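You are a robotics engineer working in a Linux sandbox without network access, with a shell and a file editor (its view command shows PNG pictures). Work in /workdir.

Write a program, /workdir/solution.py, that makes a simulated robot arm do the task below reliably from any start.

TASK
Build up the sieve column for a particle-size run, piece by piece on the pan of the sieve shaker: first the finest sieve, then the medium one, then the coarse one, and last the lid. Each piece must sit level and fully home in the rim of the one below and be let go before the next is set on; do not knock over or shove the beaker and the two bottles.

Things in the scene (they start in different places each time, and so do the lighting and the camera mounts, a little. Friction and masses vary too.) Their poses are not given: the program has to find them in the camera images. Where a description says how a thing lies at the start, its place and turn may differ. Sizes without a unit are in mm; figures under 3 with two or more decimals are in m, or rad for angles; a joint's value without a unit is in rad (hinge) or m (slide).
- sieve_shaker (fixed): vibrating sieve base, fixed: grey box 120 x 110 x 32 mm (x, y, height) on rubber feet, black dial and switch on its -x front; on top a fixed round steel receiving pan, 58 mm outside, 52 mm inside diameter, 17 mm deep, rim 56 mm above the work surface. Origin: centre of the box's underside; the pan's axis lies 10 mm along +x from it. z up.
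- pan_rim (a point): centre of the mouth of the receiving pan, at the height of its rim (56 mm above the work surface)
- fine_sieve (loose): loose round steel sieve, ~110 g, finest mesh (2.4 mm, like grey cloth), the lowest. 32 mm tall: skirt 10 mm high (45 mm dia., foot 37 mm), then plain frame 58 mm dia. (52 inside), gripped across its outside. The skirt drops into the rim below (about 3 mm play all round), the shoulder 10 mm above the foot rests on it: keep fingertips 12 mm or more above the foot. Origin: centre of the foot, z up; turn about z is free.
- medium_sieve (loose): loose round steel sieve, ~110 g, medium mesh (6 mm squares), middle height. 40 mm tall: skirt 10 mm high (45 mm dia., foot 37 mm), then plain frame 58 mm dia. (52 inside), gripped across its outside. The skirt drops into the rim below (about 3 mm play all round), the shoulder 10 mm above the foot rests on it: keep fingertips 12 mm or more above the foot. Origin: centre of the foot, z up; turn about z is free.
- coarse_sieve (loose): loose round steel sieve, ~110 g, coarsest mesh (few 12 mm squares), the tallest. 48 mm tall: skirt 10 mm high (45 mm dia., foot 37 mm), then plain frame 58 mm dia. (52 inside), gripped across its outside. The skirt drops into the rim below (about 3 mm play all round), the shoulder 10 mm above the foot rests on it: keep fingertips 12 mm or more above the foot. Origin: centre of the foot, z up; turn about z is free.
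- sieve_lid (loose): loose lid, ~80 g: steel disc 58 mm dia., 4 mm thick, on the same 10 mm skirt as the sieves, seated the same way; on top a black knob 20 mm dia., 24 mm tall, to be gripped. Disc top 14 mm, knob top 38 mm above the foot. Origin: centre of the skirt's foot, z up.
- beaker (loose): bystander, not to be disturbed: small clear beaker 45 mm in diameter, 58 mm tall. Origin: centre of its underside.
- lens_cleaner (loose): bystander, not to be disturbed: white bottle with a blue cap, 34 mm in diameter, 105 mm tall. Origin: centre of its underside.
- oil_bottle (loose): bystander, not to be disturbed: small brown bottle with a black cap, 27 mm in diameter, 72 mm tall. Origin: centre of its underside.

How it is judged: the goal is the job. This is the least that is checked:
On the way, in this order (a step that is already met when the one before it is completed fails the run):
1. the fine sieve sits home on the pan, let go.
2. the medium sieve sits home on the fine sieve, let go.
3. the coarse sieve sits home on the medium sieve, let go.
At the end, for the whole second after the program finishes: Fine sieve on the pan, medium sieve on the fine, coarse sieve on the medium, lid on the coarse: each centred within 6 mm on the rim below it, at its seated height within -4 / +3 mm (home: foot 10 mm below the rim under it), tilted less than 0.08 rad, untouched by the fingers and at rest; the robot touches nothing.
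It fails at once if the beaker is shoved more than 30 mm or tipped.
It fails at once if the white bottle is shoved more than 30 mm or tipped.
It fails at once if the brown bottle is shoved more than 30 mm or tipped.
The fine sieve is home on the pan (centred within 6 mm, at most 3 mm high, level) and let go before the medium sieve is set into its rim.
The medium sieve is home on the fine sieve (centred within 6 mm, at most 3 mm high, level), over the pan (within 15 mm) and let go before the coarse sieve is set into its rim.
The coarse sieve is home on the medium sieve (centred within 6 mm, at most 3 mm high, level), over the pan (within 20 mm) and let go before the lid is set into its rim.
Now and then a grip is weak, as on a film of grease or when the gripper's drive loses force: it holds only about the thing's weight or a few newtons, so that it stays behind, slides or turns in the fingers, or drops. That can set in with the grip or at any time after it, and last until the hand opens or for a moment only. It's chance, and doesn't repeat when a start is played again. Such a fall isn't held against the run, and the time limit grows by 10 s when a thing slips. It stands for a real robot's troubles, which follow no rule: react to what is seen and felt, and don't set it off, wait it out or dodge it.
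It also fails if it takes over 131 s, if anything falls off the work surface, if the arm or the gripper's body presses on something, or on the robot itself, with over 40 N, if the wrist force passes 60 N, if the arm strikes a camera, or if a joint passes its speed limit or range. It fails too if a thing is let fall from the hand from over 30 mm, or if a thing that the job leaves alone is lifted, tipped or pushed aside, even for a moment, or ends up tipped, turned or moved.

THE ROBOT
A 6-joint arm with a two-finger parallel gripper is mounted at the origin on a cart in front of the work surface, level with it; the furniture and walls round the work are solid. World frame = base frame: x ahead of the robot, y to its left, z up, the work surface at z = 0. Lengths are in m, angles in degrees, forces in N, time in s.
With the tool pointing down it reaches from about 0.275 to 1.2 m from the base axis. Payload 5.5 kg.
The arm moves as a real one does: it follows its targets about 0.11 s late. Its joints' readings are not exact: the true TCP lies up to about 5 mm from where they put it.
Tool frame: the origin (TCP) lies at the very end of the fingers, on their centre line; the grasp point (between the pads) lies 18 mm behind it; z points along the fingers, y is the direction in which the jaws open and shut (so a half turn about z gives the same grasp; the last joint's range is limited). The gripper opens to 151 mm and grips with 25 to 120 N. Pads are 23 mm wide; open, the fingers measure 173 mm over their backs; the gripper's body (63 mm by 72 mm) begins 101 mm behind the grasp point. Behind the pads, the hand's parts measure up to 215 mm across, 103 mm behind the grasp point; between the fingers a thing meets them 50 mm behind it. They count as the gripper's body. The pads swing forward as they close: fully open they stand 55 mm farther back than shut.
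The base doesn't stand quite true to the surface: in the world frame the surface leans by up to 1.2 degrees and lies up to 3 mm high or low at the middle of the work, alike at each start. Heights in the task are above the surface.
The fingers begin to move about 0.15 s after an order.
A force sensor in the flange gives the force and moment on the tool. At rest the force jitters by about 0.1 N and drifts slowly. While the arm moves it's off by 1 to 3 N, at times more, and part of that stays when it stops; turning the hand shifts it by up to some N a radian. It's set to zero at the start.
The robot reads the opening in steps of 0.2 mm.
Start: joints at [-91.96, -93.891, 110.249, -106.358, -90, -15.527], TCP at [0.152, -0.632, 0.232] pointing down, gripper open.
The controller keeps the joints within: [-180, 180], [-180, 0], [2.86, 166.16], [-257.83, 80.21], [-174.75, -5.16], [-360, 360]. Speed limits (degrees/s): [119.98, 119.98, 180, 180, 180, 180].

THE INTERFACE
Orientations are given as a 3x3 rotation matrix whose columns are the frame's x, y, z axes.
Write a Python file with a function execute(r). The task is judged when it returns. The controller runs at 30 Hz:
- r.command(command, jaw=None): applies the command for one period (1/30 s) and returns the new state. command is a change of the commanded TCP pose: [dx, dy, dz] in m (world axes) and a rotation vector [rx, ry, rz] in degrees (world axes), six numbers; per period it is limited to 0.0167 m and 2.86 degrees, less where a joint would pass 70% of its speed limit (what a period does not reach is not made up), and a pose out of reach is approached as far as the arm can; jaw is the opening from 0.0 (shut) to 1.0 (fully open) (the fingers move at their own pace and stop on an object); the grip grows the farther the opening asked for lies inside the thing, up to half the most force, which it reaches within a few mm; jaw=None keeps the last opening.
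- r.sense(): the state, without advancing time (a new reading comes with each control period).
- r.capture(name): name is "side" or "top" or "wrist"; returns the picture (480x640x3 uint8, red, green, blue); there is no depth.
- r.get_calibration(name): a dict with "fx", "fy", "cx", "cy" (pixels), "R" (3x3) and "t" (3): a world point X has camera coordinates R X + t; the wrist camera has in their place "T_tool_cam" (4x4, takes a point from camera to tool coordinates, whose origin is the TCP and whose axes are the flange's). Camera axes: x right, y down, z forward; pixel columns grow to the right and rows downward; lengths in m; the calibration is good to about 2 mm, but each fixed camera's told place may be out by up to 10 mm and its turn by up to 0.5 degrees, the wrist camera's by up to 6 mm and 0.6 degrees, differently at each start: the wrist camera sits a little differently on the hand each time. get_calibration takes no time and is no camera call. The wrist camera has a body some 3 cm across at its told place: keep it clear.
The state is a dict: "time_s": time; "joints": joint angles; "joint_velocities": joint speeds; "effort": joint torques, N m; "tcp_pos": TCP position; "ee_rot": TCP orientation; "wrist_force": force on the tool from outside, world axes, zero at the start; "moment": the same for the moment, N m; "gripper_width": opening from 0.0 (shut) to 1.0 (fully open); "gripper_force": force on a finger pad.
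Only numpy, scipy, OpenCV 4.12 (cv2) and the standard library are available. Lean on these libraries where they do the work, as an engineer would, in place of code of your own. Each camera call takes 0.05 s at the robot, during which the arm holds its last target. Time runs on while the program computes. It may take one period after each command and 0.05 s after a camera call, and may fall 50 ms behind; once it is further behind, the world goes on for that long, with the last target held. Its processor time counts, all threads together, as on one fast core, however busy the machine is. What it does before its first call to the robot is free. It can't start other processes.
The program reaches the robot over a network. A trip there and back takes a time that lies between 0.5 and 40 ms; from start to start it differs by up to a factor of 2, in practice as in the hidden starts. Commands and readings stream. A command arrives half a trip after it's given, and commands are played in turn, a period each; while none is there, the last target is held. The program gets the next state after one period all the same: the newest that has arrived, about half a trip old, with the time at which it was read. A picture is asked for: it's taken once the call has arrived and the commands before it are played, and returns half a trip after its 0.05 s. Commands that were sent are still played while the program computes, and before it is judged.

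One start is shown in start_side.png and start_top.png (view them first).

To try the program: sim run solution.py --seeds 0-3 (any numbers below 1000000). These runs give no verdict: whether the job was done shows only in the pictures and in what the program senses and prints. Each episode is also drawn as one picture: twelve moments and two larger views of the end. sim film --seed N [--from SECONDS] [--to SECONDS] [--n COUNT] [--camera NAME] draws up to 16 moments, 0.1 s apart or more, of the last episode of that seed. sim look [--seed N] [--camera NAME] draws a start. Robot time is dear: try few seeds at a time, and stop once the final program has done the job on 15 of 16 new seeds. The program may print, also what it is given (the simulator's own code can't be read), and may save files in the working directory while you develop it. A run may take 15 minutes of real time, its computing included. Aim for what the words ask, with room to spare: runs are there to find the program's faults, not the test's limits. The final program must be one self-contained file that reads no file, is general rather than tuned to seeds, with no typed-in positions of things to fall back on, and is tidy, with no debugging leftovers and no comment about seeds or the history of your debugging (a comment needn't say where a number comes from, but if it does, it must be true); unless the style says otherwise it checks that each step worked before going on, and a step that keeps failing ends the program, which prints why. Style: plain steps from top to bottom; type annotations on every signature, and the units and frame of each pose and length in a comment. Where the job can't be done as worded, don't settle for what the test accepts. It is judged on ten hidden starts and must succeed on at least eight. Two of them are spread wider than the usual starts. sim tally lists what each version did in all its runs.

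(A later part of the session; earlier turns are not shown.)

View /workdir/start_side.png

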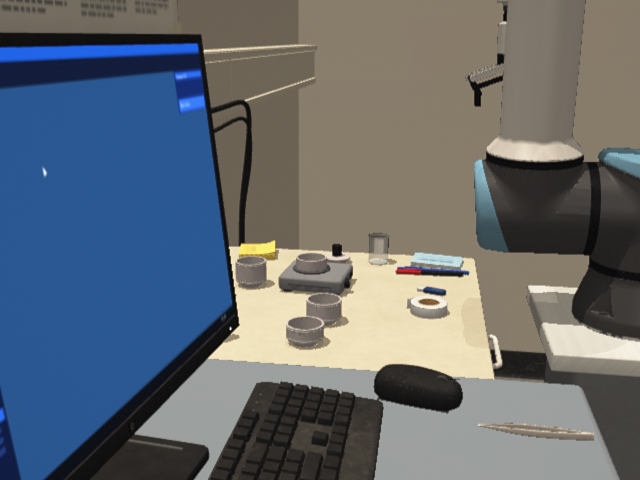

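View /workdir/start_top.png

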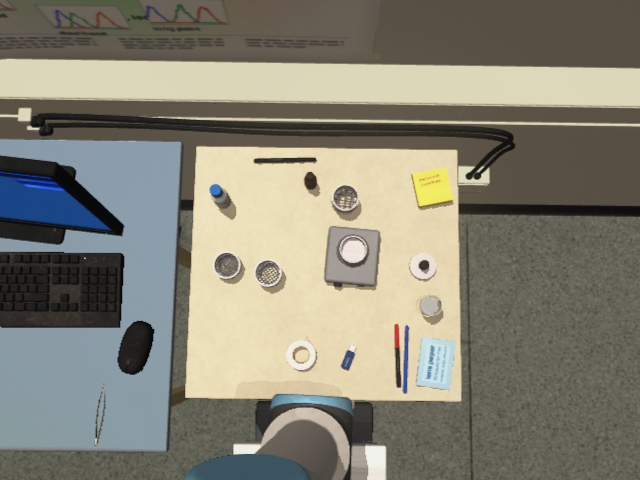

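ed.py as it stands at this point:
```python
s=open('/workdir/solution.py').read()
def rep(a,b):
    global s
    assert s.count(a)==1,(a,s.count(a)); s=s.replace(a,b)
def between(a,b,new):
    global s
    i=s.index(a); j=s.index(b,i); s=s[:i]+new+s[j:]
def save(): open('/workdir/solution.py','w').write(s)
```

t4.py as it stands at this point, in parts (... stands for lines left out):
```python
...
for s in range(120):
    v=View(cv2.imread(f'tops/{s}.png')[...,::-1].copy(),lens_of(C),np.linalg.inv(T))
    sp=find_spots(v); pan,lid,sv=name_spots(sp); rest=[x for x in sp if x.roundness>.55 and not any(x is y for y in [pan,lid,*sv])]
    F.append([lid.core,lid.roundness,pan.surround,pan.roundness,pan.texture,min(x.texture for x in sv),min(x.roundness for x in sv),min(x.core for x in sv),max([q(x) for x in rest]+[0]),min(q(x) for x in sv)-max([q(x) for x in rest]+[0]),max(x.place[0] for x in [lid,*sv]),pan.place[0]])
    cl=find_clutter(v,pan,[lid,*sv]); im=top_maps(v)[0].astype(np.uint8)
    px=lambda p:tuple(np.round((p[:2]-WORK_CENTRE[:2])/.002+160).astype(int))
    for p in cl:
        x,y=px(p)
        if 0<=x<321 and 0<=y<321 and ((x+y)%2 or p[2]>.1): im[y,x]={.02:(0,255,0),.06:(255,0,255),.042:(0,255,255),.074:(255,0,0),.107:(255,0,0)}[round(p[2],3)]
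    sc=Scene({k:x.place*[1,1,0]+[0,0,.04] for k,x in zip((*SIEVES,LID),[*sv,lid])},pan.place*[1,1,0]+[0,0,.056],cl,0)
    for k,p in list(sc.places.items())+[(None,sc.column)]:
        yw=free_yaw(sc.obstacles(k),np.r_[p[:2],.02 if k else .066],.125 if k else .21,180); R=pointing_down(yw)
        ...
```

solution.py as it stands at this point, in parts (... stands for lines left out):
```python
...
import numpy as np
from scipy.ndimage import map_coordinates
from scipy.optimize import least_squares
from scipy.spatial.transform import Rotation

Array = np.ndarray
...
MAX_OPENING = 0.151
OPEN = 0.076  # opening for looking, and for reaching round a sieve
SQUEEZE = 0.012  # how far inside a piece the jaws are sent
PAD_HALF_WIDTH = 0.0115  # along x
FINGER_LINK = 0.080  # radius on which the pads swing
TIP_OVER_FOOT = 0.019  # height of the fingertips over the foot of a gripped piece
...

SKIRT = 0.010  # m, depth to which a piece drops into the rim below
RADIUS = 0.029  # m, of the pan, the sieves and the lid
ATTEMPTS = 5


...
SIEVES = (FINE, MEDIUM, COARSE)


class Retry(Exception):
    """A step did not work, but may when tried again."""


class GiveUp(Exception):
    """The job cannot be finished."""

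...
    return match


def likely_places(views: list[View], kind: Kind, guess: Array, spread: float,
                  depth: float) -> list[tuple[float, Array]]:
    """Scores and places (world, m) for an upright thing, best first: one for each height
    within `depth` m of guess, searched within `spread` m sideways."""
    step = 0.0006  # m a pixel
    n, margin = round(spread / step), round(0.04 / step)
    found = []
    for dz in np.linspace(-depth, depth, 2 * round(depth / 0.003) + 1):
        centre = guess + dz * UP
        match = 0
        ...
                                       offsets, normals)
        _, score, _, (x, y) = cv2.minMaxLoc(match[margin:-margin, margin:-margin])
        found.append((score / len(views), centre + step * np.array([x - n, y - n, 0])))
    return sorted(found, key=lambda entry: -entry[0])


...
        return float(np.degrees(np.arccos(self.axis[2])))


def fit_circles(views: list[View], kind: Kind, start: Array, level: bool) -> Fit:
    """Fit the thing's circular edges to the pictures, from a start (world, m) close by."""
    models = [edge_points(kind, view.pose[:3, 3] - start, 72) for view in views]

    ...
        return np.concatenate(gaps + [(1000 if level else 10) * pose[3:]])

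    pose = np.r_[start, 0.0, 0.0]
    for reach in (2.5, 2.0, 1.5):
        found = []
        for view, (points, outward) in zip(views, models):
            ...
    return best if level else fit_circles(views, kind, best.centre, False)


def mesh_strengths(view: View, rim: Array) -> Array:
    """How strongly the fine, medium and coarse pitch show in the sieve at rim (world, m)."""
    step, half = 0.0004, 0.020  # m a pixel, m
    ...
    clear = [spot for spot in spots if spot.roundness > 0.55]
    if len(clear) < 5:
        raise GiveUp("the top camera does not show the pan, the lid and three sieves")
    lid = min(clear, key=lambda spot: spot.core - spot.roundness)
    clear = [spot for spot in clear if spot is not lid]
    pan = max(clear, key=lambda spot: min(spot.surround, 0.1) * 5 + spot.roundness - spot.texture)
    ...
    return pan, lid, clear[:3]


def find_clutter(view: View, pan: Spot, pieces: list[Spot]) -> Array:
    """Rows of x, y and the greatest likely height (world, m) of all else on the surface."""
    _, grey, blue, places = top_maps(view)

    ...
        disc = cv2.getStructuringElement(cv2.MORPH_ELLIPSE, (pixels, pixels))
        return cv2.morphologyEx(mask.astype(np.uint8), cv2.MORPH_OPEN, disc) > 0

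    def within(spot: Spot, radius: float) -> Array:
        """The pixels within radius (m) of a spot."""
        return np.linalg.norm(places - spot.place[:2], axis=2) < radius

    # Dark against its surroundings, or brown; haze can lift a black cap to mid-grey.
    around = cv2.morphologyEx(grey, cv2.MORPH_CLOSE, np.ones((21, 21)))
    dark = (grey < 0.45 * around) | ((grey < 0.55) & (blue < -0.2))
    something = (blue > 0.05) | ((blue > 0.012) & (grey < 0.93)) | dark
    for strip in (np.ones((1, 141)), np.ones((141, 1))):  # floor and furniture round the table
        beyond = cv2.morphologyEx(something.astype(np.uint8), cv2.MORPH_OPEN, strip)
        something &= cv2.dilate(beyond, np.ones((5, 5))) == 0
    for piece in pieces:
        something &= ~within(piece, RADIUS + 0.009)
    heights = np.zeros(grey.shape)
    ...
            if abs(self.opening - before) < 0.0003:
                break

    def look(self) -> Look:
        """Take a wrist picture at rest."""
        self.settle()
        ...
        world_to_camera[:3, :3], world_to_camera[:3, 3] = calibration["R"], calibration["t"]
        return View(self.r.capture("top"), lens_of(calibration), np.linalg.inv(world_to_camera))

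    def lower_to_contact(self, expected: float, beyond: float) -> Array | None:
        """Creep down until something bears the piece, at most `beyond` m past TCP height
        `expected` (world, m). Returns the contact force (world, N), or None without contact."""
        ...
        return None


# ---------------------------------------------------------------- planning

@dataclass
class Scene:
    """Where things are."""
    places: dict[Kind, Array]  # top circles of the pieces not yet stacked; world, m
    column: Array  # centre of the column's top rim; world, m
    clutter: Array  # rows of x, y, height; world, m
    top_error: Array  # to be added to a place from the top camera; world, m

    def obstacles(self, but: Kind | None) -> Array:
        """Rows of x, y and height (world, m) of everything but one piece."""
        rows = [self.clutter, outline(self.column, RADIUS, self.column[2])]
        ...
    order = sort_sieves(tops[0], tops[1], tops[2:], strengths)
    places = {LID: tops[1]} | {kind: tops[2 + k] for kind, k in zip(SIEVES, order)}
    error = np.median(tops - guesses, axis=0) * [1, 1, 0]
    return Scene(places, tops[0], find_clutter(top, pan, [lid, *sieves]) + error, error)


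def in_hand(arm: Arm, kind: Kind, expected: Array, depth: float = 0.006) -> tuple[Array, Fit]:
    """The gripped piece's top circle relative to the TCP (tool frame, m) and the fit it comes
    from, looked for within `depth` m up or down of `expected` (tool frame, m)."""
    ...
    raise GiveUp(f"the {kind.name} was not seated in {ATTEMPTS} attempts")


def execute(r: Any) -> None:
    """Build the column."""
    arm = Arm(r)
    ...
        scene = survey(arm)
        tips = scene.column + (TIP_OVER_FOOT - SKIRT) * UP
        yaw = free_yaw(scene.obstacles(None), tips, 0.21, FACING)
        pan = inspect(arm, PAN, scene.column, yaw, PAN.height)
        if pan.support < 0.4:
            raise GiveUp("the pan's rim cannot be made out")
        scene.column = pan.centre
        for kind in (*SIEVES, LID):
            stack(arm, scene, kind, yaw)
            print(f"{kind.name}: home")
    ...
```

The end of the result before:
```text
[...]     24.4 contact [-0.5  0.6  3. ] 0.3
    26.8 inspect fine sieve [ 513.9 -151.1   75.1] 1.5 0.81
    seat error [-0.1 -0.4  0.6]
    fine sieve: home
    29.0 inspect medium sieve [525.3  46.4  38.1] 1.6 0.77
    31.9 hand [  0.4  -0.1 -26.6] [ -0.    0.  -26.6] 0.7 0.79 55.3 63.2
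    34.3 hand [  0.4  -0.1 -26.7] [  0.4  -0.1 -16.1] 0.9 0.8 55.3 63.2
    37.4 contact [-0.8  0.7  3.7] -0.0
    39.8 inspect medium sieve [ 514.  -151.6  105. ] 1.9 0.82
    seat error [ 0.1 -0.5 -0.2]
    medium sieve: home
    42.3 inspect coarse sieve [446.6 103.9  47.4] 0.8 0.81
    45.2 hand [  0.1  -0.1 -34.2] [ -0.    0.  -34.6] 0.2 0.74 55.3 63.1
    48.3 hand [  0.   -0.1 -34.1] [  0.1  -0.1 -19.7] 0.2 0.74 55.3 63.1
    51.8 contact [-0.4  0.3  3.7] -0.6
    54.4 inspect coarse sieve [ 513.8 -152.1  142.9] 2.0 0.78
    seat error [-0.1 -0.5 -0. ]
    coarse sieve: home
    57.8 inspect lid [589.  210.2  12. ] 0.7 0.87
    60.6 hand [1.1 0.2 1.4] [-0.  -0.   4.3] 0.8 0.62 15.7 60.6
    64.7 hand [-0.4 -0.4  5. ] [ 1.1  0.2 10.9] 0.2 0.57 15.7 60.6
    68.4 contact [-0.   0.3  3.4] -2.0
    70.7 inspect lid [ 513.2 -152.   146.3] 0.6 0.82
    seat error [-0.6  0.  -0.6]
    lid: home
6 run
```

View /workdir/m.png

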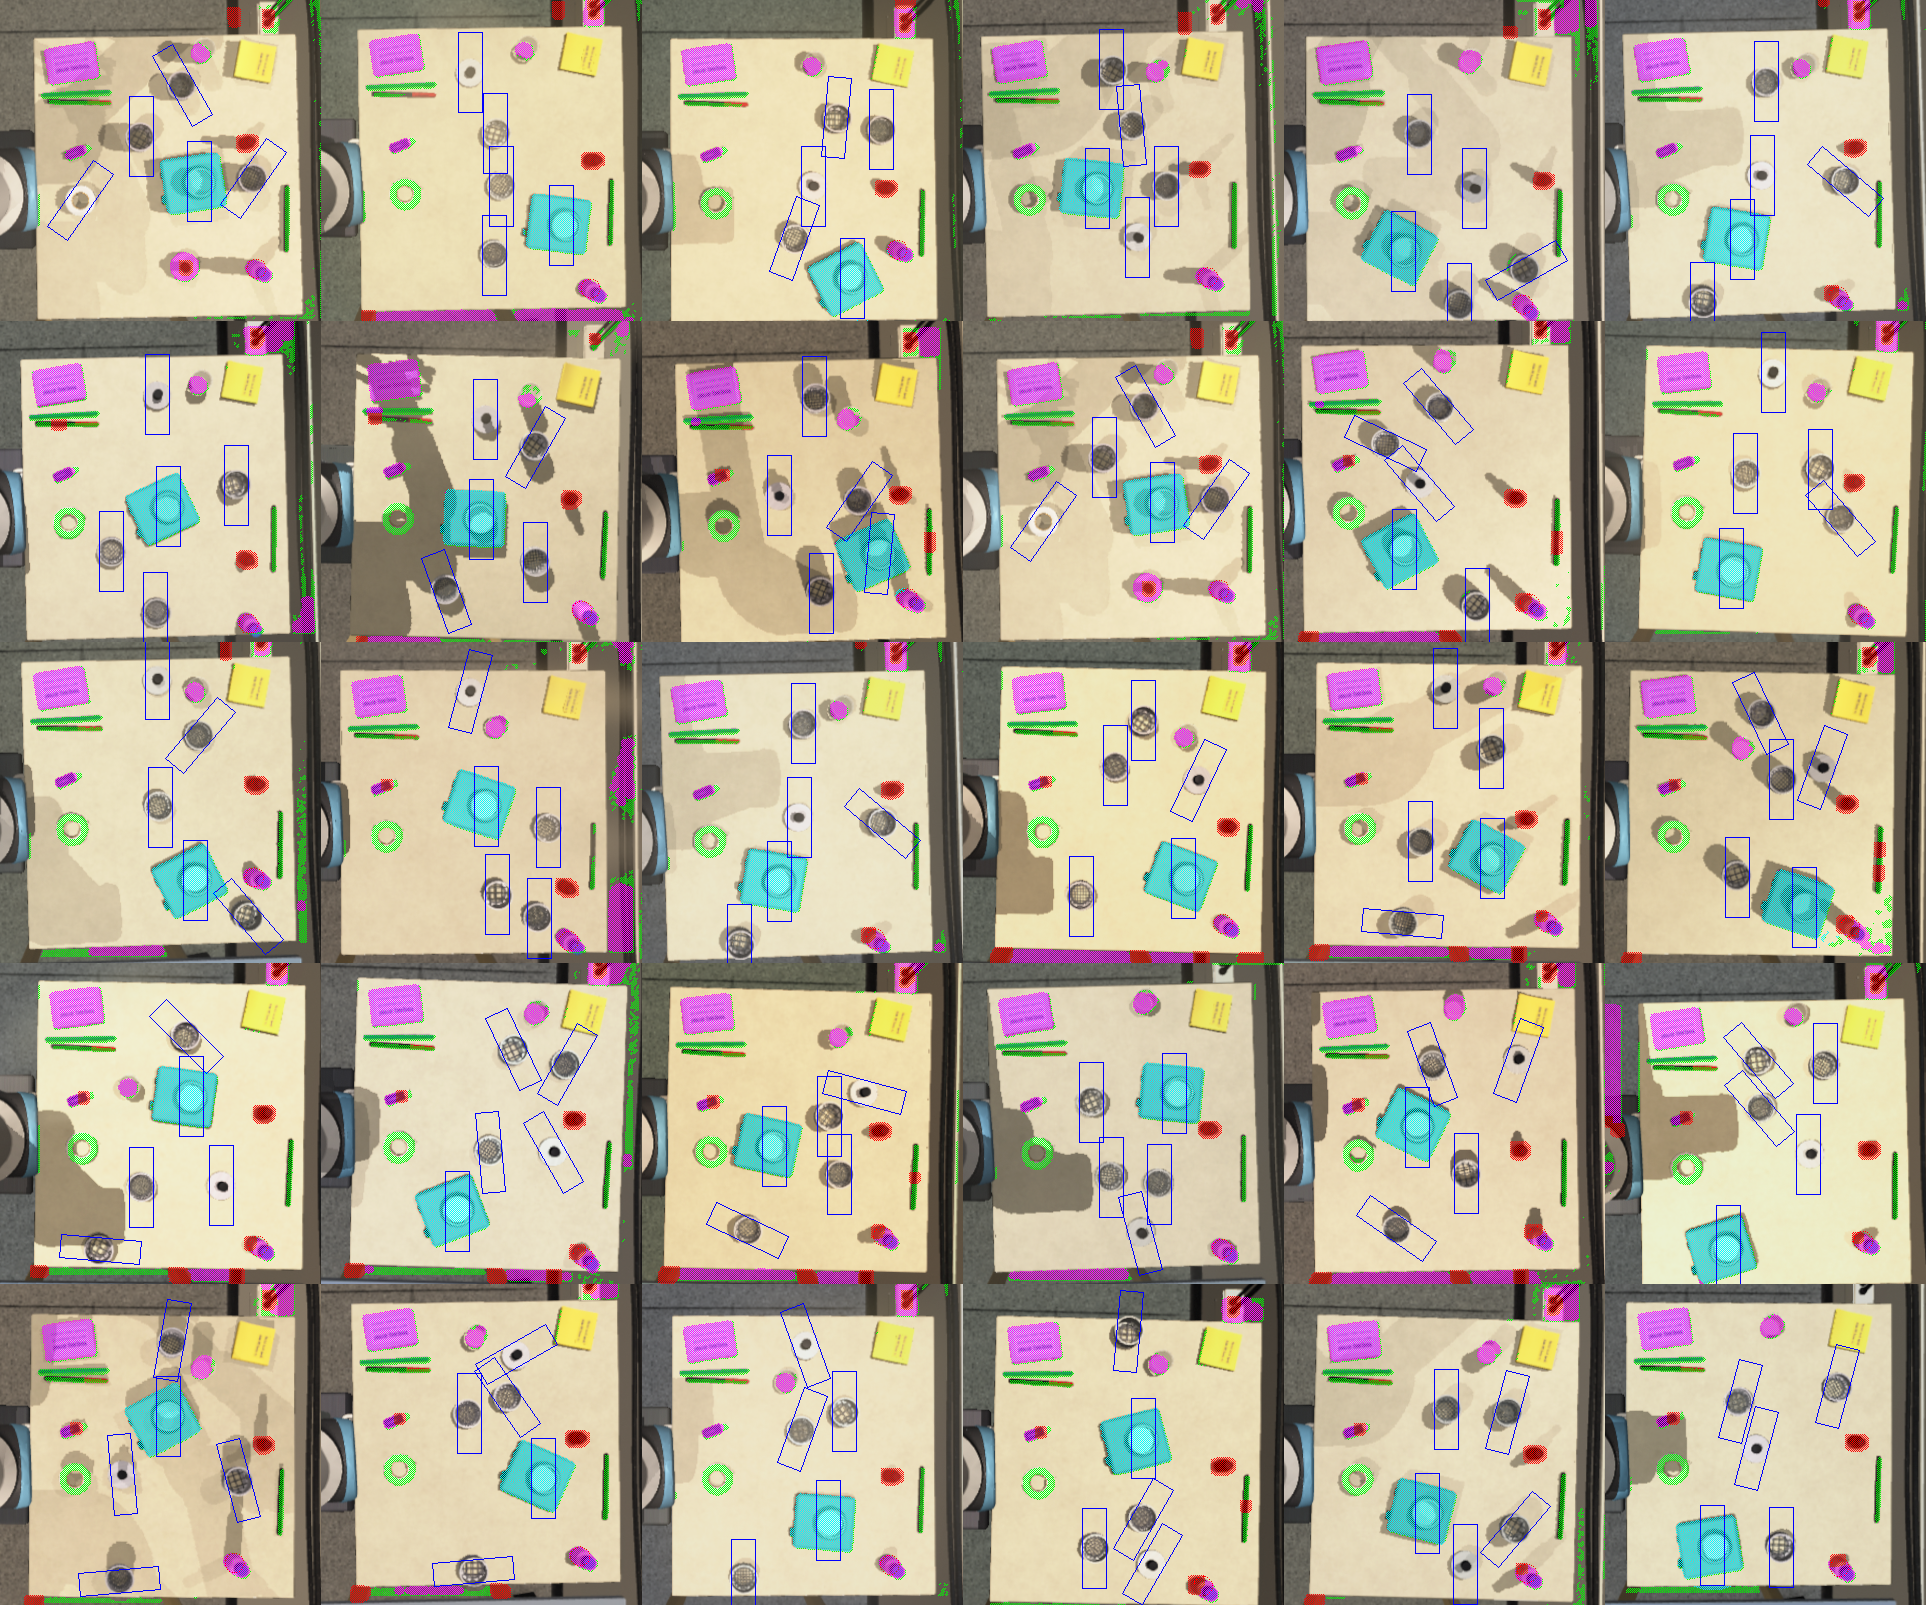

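```bash
cd /workdir; python3 - <<'E'
from ed import *
rep("lid = min(clear, key=lambda spot: spot.core - spot.roundness)","lid = min(clear, key=lambda spot: spot.core - spot.roundness / 2 - 4 * min(spot.lining, 0.05))")
between("    for strip in (np.ones","    for piece in pieces",'''    lit_surface = (grey > 0.8) & (blue < 0.06)
    something &= np.outer(lit_surface.mean(axis=1) > 0.15, lit_surface.mean(axis=0) > 0.15)
''')
rep("def find_clutter(view: View, pan: Spot, pieces: list[Spot]) -> Array:","def find_clutter(view: View, pan: Array, pieces: list[Array]) -> Array:")
rep('''    """Rows of x, y and the greatest likely height (world, m) of all else on the surface."""''','''    """Rows of x, y and the greatest likely height (world, m) of all on the surface but the
    pieces. pan and pieces are places as this camera has them (world, m)."""''')
between("    def within(spot","    # Dark against",'''    def within(place: Array, radius: float) -> Array:
        """The pixels within radius (m) of a place (world, m)."""
        seen_at = view.along_ray(place, WORK_CENTRE[2])
        return np.linalg.norm(places - seen_at[:2], axis=2) < radius

''')
rep("find_clutter(top, pan, [lid, *sieves]) + error, error)","find_clutter(top, guesses[0], list(guesses[1:])) + error, error)")
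between("class Retry","class GiveUp",'''class Slipped(Exception):
    """The grip did not hold, and the piece has been put back."""


class Lost(Exception):
    """The piece is not in the hand, and its place is not known."""


''')
rep('''def likely_places(views: list[View], kind: Kind, guess: Array, spread: float,
                  depth: float) -> list[tuple[float, Array]]:
    """Scores and places (world, m) for an upright thing, best first: one for each height
    within `depth` m of guess, searched within `spread` m sideways."""
    step = 0.0006  # m a pixel
''','''def likely_places(views: list[View], kind: Kind, guess: Array, spread: float, depth: float,
                  step: float = 0.0006) -> list[tuple[float, Array]]:
    """Scores and places (world, m) for an upright thing: the best at each height within
    `depth` m of guess, searched within `spread` m sideways at `step` m a pixel."""
''')
rep("2 * round(depth / 0.003) + 1","2 * round(depth / (5 * step)) + 1")
rep("    return sorted(found, key=lambda entry: -entry[0])","    return found")
rep("start: Array, level: bool) -> Fit:","start: Array, level: bool,\n                reaches: tuple[float, ...] = (2.5, 2.0, 1.5)) -> Fit:")
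rep('''from a start (world, m) close by."""''','''from an upright start (world, m) whose
    edges lie within the first of `reaches` (pixels). `level` keeps the thing upright."""''')
rep("for reach in (2.5, 2.0, 1.5):","for reach in reaches:")
rep("def mesh_strengths",'''def measure_leaning(views: list[View], kind: Kind, guess: Array, spread: float, depth: float,
                    taken: list[Array]) -> Fit:
    """As measure, for a piece that may lean by up to about 45 degrees. Top circles at the
    `taken` places (world, m) are not it."""
    def is_free(place: Array) -> bool:
        """Whether a top circle at place (world, m) can be this piece's."""
        return all(np.linalg.norm((place - other) * [1, 1, 2]) > 0.025 for other in taken)

    trials = []
    for degrees, count in ((0, 1), (14, 6), (28, 10), (42, 14)):
        for hinge in compass(count):
            lean = Rotation.from_rotvec(degrees * hinge, degrees=True)
            to_upright = np.eye(4)  # world to a frame in which such a piece stands upright
            to_upright[:3, :3] = lean.inv().as_matrix()
            to_upright[:3, 3] = -lean.inv().apply(guess)
            turned = [View(view.picture, view.lens, to_upright @ view.pose) for view in views]
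            found = [(score, place) for score, place
                     in likely_places(turned, kind, np.zeros(3), spread, depth, 0.0014)
                     if is_free(guess + lean.apply(place))]
            if found:
                trials.append((*max(found, key=lambda entry: entry[0]), lean, turned))
    fits = [Fit(guess, UP, 0.0)]
    for _, place, lean, turned in sorted(trials, key=lambda trial: -trial[0])[:5]:
        for _, start in likely_places(turned, kind, place, 0.004, 0.006):
            fit = fit_circles(turned, kind, start, False, (4.0, 3.0, 2.0, 1.5))
            fits.append(Fit(guess + lean.apply(fit.centre), lean.apply(fit.axis), fit.support))
    return max(fits, key=lambda fit: fit.support * is_free(fit.centre))


def mesh_strengths''')
rep('''    column: Array  # centre of the column's top rim; world, m
''','''    column: Array  # centre of the column's top rim; world, m
    column_kind: Kind  # whose rim that is
''')
rep("return Scene(places, tops[0], ","return Scene(places, tops[0], PAN, ")
between("def in_hand","ZZZ" if 0 else "def execute",'''def inspect_column(arm: Arm, scene: Scene, yaw: float) -> None:
    """Measure the rim that is to take the next piece."""
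    fit = inspect(arm, scene.column_kind, scene.column, yaw, scene.column[2])
    if fit.support < 0.45 or fit.tilt > MAX_TILT:
        raise GiveUp(f"the {scene.column_kind.name} is not level at the top of the column")
    scene.column = fit.centre


def in_hand(arm: Arm, kind: Kind, held: Array, slide: float) -> Array | None:
    """Where the gripped piece is now, if it was at `held` and may have slid out by up to
    `slide` m. Both places are in the tool frame, m. None if it cannot be made out."""
    view = arm.view(arm.look())
    tcp = arm.state["tcp_pos"]
    guess = tcp + arm.rotation.apply(held + slide / 2 * UP)
    fit = measure([view], kind, guess, 0.006, slide / 2 + 0.003, level=False)
    print(f"{arm.state['time_s']:.1f} hand", (arm.rotation.inv().apply(fit.centre - tcp) * 1e3).round(1), round(fit.tilt, 1), round(fit.support, 2), round(arm.opening * 1e3, 1), round(arm.state["gripper_force"], 1))  # DEV
    if fit.support < 0.3:
        return None
    over_skirt = fit.centre + (kind.height - SKIRT) * (UP - fit.axis)  # it may hang askew
    return arm.rotation.inv().apply(over_skirt - tcp)


def grip_pose(kind: Kind, fit: Fit) -> Array:
    """The TCP place (world, m) for gripping a piece, whether upright or leaning."""
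    tips = TIP_OVER_FOOT - kind.height  # m over its top circle
    between_pads = fit.centre + (tips + kind.length - kind.height) / 2 * fit.axis
    return np.r_[between_pads[:2], fit.centre[2] + tips - pad_retreat(kind.grip_width)]


def close_on(arm: Arm, kind: Kind) -> None:
    """Shut the jaws on a piece."""
    arm.wait(0.1)
    arm.set_jaw(kind.grip_width - SQUEEZE)
    arm.check_holding()


def let_go(arm: Arm, kind: Kind) -> None:
    """Open the jaws and rise clear of the piece."""
    arm.set_jaw(kind.grip_width + CLEARANCE)
    if arm.opening < kind.grip_width + CLEARANCE / 2:
        raise GiveUp("the jaws do not open")
    arm.move_to_height(max(arm.position[2] + 0.04, LOOK_Z))


def pick(arm: Arm, scene: Scene, kind: Kind, liked_yaw: float) -> Array:
    """Grip an upright piece and see that it comes up with the hand. Returns its place in
    the hand (tool frame, m)."""
    guess = scene.places[kind]
    tips = guess + (TIP_OVER_FOOT - kind.height) * UP
    yaw = free_yaw(scene.obstacles(kind), tips, viewpoint(guess)[2], liked_yaw)
    fit = inspect(arm, kind, guess, yaw, scene.column[2], 0.02)
    if fit.support < 0.45 or fit.tilt > 2 * MAX_TILT:
        raise Lost("it does not stand where it was")
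    scene.places[kind] = fit.centre

    grip = grip_pose(kind, Fit(fit.centre, UP, fit.support))
    arm.jaw = kind.grip_width + CLEARANCE
    arm.move(np.r_[grip[:2], arm.position[2]])
    arm.move(grip, speed=0.15)
    close_on(arm, kind)
    arm.move(grip + 0.009 * UP)
    expected = arm.rotation.inv().apply(fit.centre - grip)
    held = in_hand(arm, kind, expected, 0.009)
    if held is None or held[2] > expected[2] + 0.004 or arm.state["gripper_force"] < FIRM:
        arm.lower_to_contact(grip[2], 0.001)
        raise Slipped("it did not come up firmly with the hand")
    return held


def set_down(arm: Arm, kind: Kind, held: Array, goal: Array, creep: float) -> None:
    """Lower the gripped piece (last seen at `held`; tool frame, m) until it is borne, with its
    top circle at goal (world, m). The last `creep` m are made by feel."""
    slide = kind.length - TIP_OVER_FOOT  # m, before it is out of the fingers
    seen = in_hand(arm, kind, held, slide)
    arm.check_holding()
    if seen is None:
        seen, creep = held, creep + slide
    tcp = goal - arm.rotation.apply(seen)  # world, m
    arm.move(tcp + creep * UP, speed=0.08, watch=arm.check_holding)
    arm.lower_to_contact(tcp[2], 0.004)
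    print(f"{arm.state['time_s']:.1f} contact", round((arm.position[2] - tcp[2]) * 1e3, 1))  # DEV


def carry(arm: Arm, scene: Scene, kind: Kind, held: Array, goal: Array, yaw: float) -> None:
    """Lift the gripped piece (at `held`; tool frame, m) and take it to above goal (world, m)."""
    rotation = pointing_down(yaw)
    height = passing_height(scene.obstacles(kind), kind, arm.position, goal)
    arm.move_to_height(height, 0.2, arm.check_holding)
    if arm.state["gripper_force"] < FIRM:
        set_down(arm, kind, held, scene.places[kind], 0.005)
        raise Slipped("the grip went weak")
    arm.move(np.r_[(goal - rotation.apply(held))[:2], height], rotation, 0.25, arm.check_holding)


def is_home(arm: Arm, scene: Scene, kind: Kind, yaw: float) -> bool:
    """Whether the piece sits centred, level and fully down in the column's top rim.
    If so, it becomes the column's top."""
    seated = scene.seat(kind)
    fit = inspect(arm, kind, seated, yaw, seated[2] + kind.length - kind.height + SKIRT)
    error = fit.centre - seated
    print("seat error", (error * 1e3).round(1))  # DEV
    if (fit.support < 0.45 or fit.tilt > MAX_TILT or np.linalg.norm(error[:2]) > 0.005
            or abs(error[2]) > 0.003):
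        return False
    scene.column, scene.column_kind = fit.centre, kind
    del scene.places[kind]
    return True


def look_for_fallen(arm: Arm, scene: Scene, kind: Kind, near: Array) -> Fit:
    """Search round near (world x, y; m) for a fallen piece, on the surface or the shaker."""
    lowest, highest = kind.height - 0.005, kind.height + 0.035  # of its top circle; world, m
    off_axis = np.linalg.norm(near - scene.column[:2])
    if off_axis < 0.11:
        highest += 0.025
    if off_axis < 0.05:
        highest = scene.column[2] + kind.height + 0.005
    place = np.r_[near, highest - 0.02]
    looks = look_twice(arm, place, FACING, scene.column[2] + kind.length)
    taken = [scene.column] + [top for other, top in scene.places.items() if other is not kind]
    fit = measure_leaning([arm.view(look) for look in looks], kind,
                          np.r_[near, (lowest + highest) / 2], 0.045, (highest - lowest) / 2, taken)
    print(f"{arm.state['time_s']:.1f} fallen", near.round(3), (fit.centre * 1e3).round(1), round(fit.tilt, 1), round(fit.support, 2))  # DEV
    return fit


def newcomer(arm: Arm, scene: Scene, kind: Kind) -> Array:
    """Where the top camera shows something new on the surface (world x, y; m). If it shows
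    nothing, the fallen piece must be on the shaker, and this is the column's place."""
    fly(arm, PARK, FACING, scene.column[2] + kind.length)
    arm.settle()
    others = [top - scene.top_error for other, top in scene.places.items() if other is not kind]
    now = find_clutter(arm.top_view(), scene.column - scene.top_error, others) + scene.top_error
    new = now[KDTree(scene.obstacles(kind)[:, :2]).query(now[:, :2])[0] > 0.008, :2]
    groups = KDTree(new).query_ball_point(new, 0.04)
    largest = max(groups, key=len, default=[])
    return new[largest].mean(axis=0) if len(largest) > 100 else scene.column[:2]


def recover(arm: Arm, scene: Scene, kind: Kind, near: Array, spare: Array) -> None:
    """Find a piece that was lost over near (world x, y; m). Unless it stands upright on the
    surface, stand it at spare (its top circle; world, m)."""
    fit = look_for_fallen(arm, scene, kind, near)
    if fit.support < 0.55:
        fit = look_for_fallen(arm, scene, kind, newcomer(arm, scene, kind))
    if fit.support < 0.55:
        raise GiveUp(f"the {kind.name} fell and is not to be found the right way up")
    scene.places[kind] = fit.centre
    if fit.tilt < MAX_TILT and fit.centre[2] < spare[2] + 0.015:
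        return

    grip = grip_pose(kind, fit)
    if fit.tilt > 2 * MAX_TILT:  # the jaws go where its two sides are equally high
        yaw = (np.degrees(np.arctan2(fit.axis[1], fit.axis[0])) - 90) % 180 + 90
    else:
        yaw = free_yaw(scene.obstacles(kind), grip, viewpoint(fit.centre)[2], FACING)
    arm.jaw = kind.grip_width + CLEARANCE
    fly(arm, grip + 0.025 * UP, yaw, max(scene.column[2], fit.centre[2] + 0.03))
    arm.lower_to_contact(grip[2], 0.0)
    close_on(arm, kind)
    held = arm.rotation.inv().apply(fit.centre - arm.position)
    lean = np.radians(fit.tilt)
    hang = kind.height * (np.cos(lean) - 1) + RADIUS * np.sin(lean)  # m lower than upright, at most
    height = passing_height(scene.obstacles(kind), kind, arm.position, spare) + max(hang, 0)
    yaw = free_yaw(scene.obstacles(kind), spare + (TIP_OVER_FOOT - kind.height) * UP, height, yaw)
    tcp = spare - pointing_down(yaw).apply(held)  # world, m
    arm.move_to_height(max(height, grip[2] + 0.015), 0.2, arm.check_holding)
    arm.move(np.r_[tcp[:2], arm.position[2]], pointing_down(yaw), 0.25, arm.check_holding)
    arm.move(tcp + (hang + 0.008) * UP, speed=0.15, watch=arm.check_holding)
    arm.lower_to_contact(tcp[2], 0.004)
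    let_go(arm, kind)
    scene.places[kind] = spare


def stack(arm: Arm, scene: Scene, kind: Kind, yaw: float) -> None:
    """Set one piece on the column, with the hand at yaw degrees, and see that it is home."""
    start = scene.places[kind]  # world, m
    lost_over = None  # world x, y; m
    for _ in range(ATTEMPTS):
        try:
            if lost_over is not None:
                recover(arm, scene, kind, lost_over, start)
                inspect_column(arm, scene, yaw)
                lost_over = None
            held = pick(arm, scene, kind, yaw)
            carry(arm, scene, kind, held, scene.seat(kind), yaw)
            set_down(arm, kind, held, scene.seat(kind), SKIRT + 0.002)
            lost_over = scene.column[:2]
        except Slipped as trouble:
            print(f"{kind.name}: {trouble}")
        except Lost as trouble:
            print(f"{kind.name}: {trouble}")
            lost_over = np.array(arm.state["tcp_pos"][:2])
        let_go(arm, kind)
        at_column = lost_over is not None and np.linalg.norm(lost_over - scene.column[:2]) < 0.03
        if at_column and is_home(arm, scene, kind, yaw):
            return
    raise GiveUp(f"the {kind.name} was not seated in {ATTEMPTS} attempts")


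''')
between("        pan = inspect(arm, PAN","        for kind in (*SIEVES, LID)","        inspect_column(arm, scene, yaw)\n")
rep('''    def obstacles(self''','''    def seat(self, kind: Kind) -> Array:
        """Where a piece's top circle lies (world, m) when it is home on the column."""
        return self.column + (kind.height - SKIRT) * UP

    def obstacles(self''')
rep('''    def look(self)''','''    def check_holding(self) -> None:
        """Raise Lost once the jaws have closed on nothing."""
        if self.opening < self.jaw + 0.002:
            raise Lost("it is not between the fingers")

    def look(self)''')
between("    def lower_to_contact","\n\n# ---------------------------------------------------------------- planning",'''    def lower_to_contact(self, expected: float, beyond: float) -> None:
        """Creep down until something bears on the hand, but at most `beyond` m past TCP
        height `expected` (world, m). Contact is stiff, hence the low speeds."""
        self.settle()
        forces = [np.array(self.state["wrist_force"])]
        while self.position[2] > expected - beyond:
            speed = 0.006 if self.position[2] > expected + 0.002 else 0.0035  # m/s
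            self.step(-speed / RATE * UP)
            forces.append(np.array(self.state["wrist_force"]))
            if np.linalg.norm(forces[-1] - np.median(forces[-20:], axis=0)) > 3:
                self.step((self.state["tcp_pos"][2] - self.position[2]) * UP)
                return
''')
rep("PAD_HALF_WIDTH = ","CLEARANCE = 0.018  # how much wider than a piece the jaws open\nPAD_HALF_WIDTH = ")
rep("ATTEMPTS = 5","MAX_TILT = 4.0  # degrees, for a piece to count as level\nFIRM = 25.0  # N, least pad force of a sound grip\nATTEMPTS = 6")
rep("from scipy.spatial.transform","from scipy.spatial import KDTree\nfrom scipy.spatial.transform")
save()
E
sed -i 's/find_clutter(v,pan,\[lid,\*sv\])/find_clutter(v,pan.place,[x.place for x in [lid,*sv]])/; s/\[0,0,.056\],cl,0/[0,0,.056],PAN,cl,0/; s/lid.core,lid.roundness/lid.core,lid.lining/; s/range(120)/range(200)/' t4.py
for s in $(seq 120 199); do f=$(sim look --seed $s --camera top | sed 's/picture: //'); mv $f tops/$s.png; done; python3 t4.py
cat > drop.py <<'E'

_cmd0 = _Log.command
def _cmd(s, c, j=None):
    st = s.r.sense(); sc = _G.get('scene')
    if sc is not None and not _G.get('done') and st['gripper_force'] > 40:
        n, d = _G['plan']
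        if 4 - len(sc.places) == n and np.linalg.norm(st['tcp_pos'][:2] - sc.column[:2]) < d:
            _G['done'] = 1; _G['left'] = 5; _G['j'] = st['gripper_width'] + 0.04; print('FORCED DROP', n, d, round(st['time_s'], 1))
    if _G.get('left', 0) > 0: _G['left'] -= 1; j = _G['j']
    return _cmd0(s, c, j)
_Log.command = _cmd
_G = {}; _sv = survey
def survey(arm):
    sc = _sv(arm); _G['scene'] = sc
    _G['plan'] = PLAN[int(abs(arm.r.get_calibration('top')['t'][0]) * 1e7) % 100000]; return sc
E
cat solution.py wrap.py drop.py > devdrop.py; echo "PLAN={33704:(0,.2),56470:(1,.06)}" >> devdrop.py; sim run devdrop.py --seeds 0-1 | grep -v "survey\|order"
```

View /workdir/m.png

```text
[[ 11.9   2.5   2.8  82.4   0.    3.9  72.9  57.8  73.    2.9  52.4  39.2]
 [ 12.8   9.2   8.1  84.6   0.1   5.7  76.2  70.6  77.6   6.9  54.   42.6]
 [ 22.3  14.2  14.9  89.1   0.6  11.7  85.5  86.9  94.6  24.9  65.   53.6]
 [ 38.   20.3  19.6  97.5   2.7  19.   89.8  98.4 111.   42.2  71.   67.2]
 [ 50.8  25.3  20.5  98.3   4.   23.9  90.2 101.9 118.   46.1  72.4  68.6]]
[np.int64(71), np.int64(177), np.int64(100), np.int64(186), np.int64(68), np.int64(146)] [0.51 0.42 0.41 0.34 0.28 0.29]
seed 0: ran (86.67 s, 6.46 s of it while the program computed)
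  peaks (forces smoothed over 0.04 s; joint_speed as a share of its limit): {'wrist_N': 20.28, 'joint_speed': 0.51}
  printed:
    log 33704
    mount [ 2.4 -0.2  2.7]
    14.5 inspect pan [ 567.4 -136.5   52.4] 0.2 0.7
    17.3 inspect fine sieve [429.9 156.9  31.6] 1.4 0.79
    20.2 hand [  0.9  -0.1 -18.5] 0.1 0.72 54.7 63.3
    FORCED DROP 0 0.2 21.8
    fine sieve: it is not between the fingers
    24.5 fallen [ 0.532 -0.059] [507.6 -19.3  29.2] 1.5 0.88
    28.8 inspect pan [ 567.4 -136.5   52.6] 0.1 0.7
    32.1 inspect fine sieve [506.4 -19.3  30.5] 1.6 0.95
    35.0 hand [  0.7   0.  -17.4] 0.7 0.85 55.8 63.5
    37.7 hand [  0.7   0.  -17.3] 0.7 0.79 55.8 63.5
    40.6 contact 0.1
    43.1 inspect fine sieve [ 567.7 -137.4   74.7] 1.0 0.74
    seat error [ 0.3 -0.9  0.1]
    fine sieve: home
    45.4 inspect medium sieve [542.6  56.9  38.1] 0.7 0.79
    48.2 hand [  0.3  -0.1 -26.1] 0.6 0.7 55.8 63.3
    50.6 hand [  0.1  -0.1 -26. ] 0.6 0.74 55.8 63.3
    53.9 contact -0.6
    56.6 inspect medium sieve [ 567.6 -138.4  104.9] 1.3 0.7
    seat error [-0.1 -1.   0.2]
    medium sieve: home
    58.9 inspect coarse sieve [587.2 139.3  46.5] 0.9 0.78
    61.7 hand [  0.6   0.  -34.9] 0.6 0.75 55.5 63.2
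    65.0 hand [  0.8   0.1 -35.1] 0.6 0.77 55.5 63.2
    68.3 contact 0.0
    71.0 inspect coarse sieve [ 568.3 -139.8  142.7] 1.1 0.69
    seat error [ 0.7 -1.3 -0.2]
    coarse sieve: home
    73.4 inspect lid [ 461.6 -239.    10.2] 0.3 0.87
    76.2 hand [0.7 0.1 3.7] 1.2 0.47 15.5 60.7
    78.9 hand [-0.7 -0.3  6.7] 0.7 0.46 15.5 60.7
    82.5 contact -1.9
    85.2 inspect lid [ 567.7 -140.2  146.2] 0.5 0.76
    seat error [-0.6 -0.4 -0.5]
    lid: home
seed 1: ran (115.36 s, 8.72 s of it while the program computed)
  peaks (forces smoothed over 0.04 s; joint_speed as a share of its limit): {'wrist_N': 21.04, 'joint_speed': 0.53}
  printed:
    log 56470
    mount [1.7 5.2 1.5]
    14.6 inspect pan [441.8 127.5  56.2] 0.4 0.77
    16.6 inspect fine sieve [530.7 212.9  31.9] 0.4 0.88
    19.4 hand [  0.7  -0.1 -18.3] 0.3 0.74 54.2 63.2
    21.2 hand [  0.6  -0.  -18.1] 0.1 0.75 54.2 63.2
    24.2 contact -0.1
    26.7 inspect fine sieve [442.  127.1  78.7] 0.8 0.78
    seat error [ 0.1 -0.4  0.5]
    fine sieve: home
    29.2 inspect medium sieve [ 535.4 -185.3   36.8] 0.5 0.88
    32.1 hand [  0.6  -0.1 -25.6] 0.0 0.73 56.2 63.4
    FORCED DROP 1 0.06 34.6
    35.3 hand [ 7.3  3.4 -4.5] 3.2 0.43 46.0 0.0
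    medium sieve: it is not between the fingers
    37.9 inspect medium sieve [434.5 131.8 122.6] 3.7 0.49
    seat error [-7.4  4.7 13.9]
    39.4 fallen [0.442 0.127] [438.  132.5 108.7] 30.5 0.76
    59.3 inspect fine sieve [441.4 127.6  78.9] 0.9 0.82
    62.0 inspect medium sieve [ 547.5 -208.4   35.8] 10.5 0.74
    medium sieve: it does not stand where it was
    65.2 fallen [ 0.536 -0.215] [ 548.7 -209.    36.2] 0.9 0.77
    69.7 inspect fine sieve [441.4 127.6  79. ] 0.7 0.81
    72.7 inspect medium sieve [ 547.9 -209.3   36.8] 0.4 0.83
    75.6 hand [  0.8  -0.1 -25.3] 0.3 0.71 56.2 63.5
    79.0 hand [  0.8   0.  -25.4] 0.7 0.79 56.2 63.5
    82.2 contact -0.0
    85.0 inspect medium sieve [442.  127.2 108.4] 0.5 0.74
    seat error [ 0.7 -0.5 -0.6]
    medium sieve: home
    87.5 inspect coarse sieve [681.9  76.4  45.3] 0.2 0.8
    90.3 hand [ -0.1  -0.1 -34.5] 0.5 0.71 56.4 63.4
    93.4 hand [  0.1  -0.1 -34.8] 0.3 0.73 56.4 63.4
    96.8 contact -0.0
    99.6 inspect coarse sieve [442.5 126.6 146.4] 0.9 0.77
    seat error [ 0.5 -0.6  0. ]
    coarse sieve: home
    102.1 inspect lid [553.2 -23.8  12.7] 0.6 0.92
    104.9 hand [0.7 0.2 4.6] 0.5 0.56 15.3 60.8
    107.8 hand [-0.4 -0.3  6.9] 0.4 0.52 15.3 60.8
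    111.2 contact -1.0
    113.9 inspect lid [442.4 126.6 150.2] 0.4 0.78
    seat error [-0.1 -0.  -0.2]
    lid: home
seed 0 drawn, picture: /workdir/pics/film_17_0.png
seed 1 drawn, picture: /workdir/pics/film_17_1.png
2 run
```

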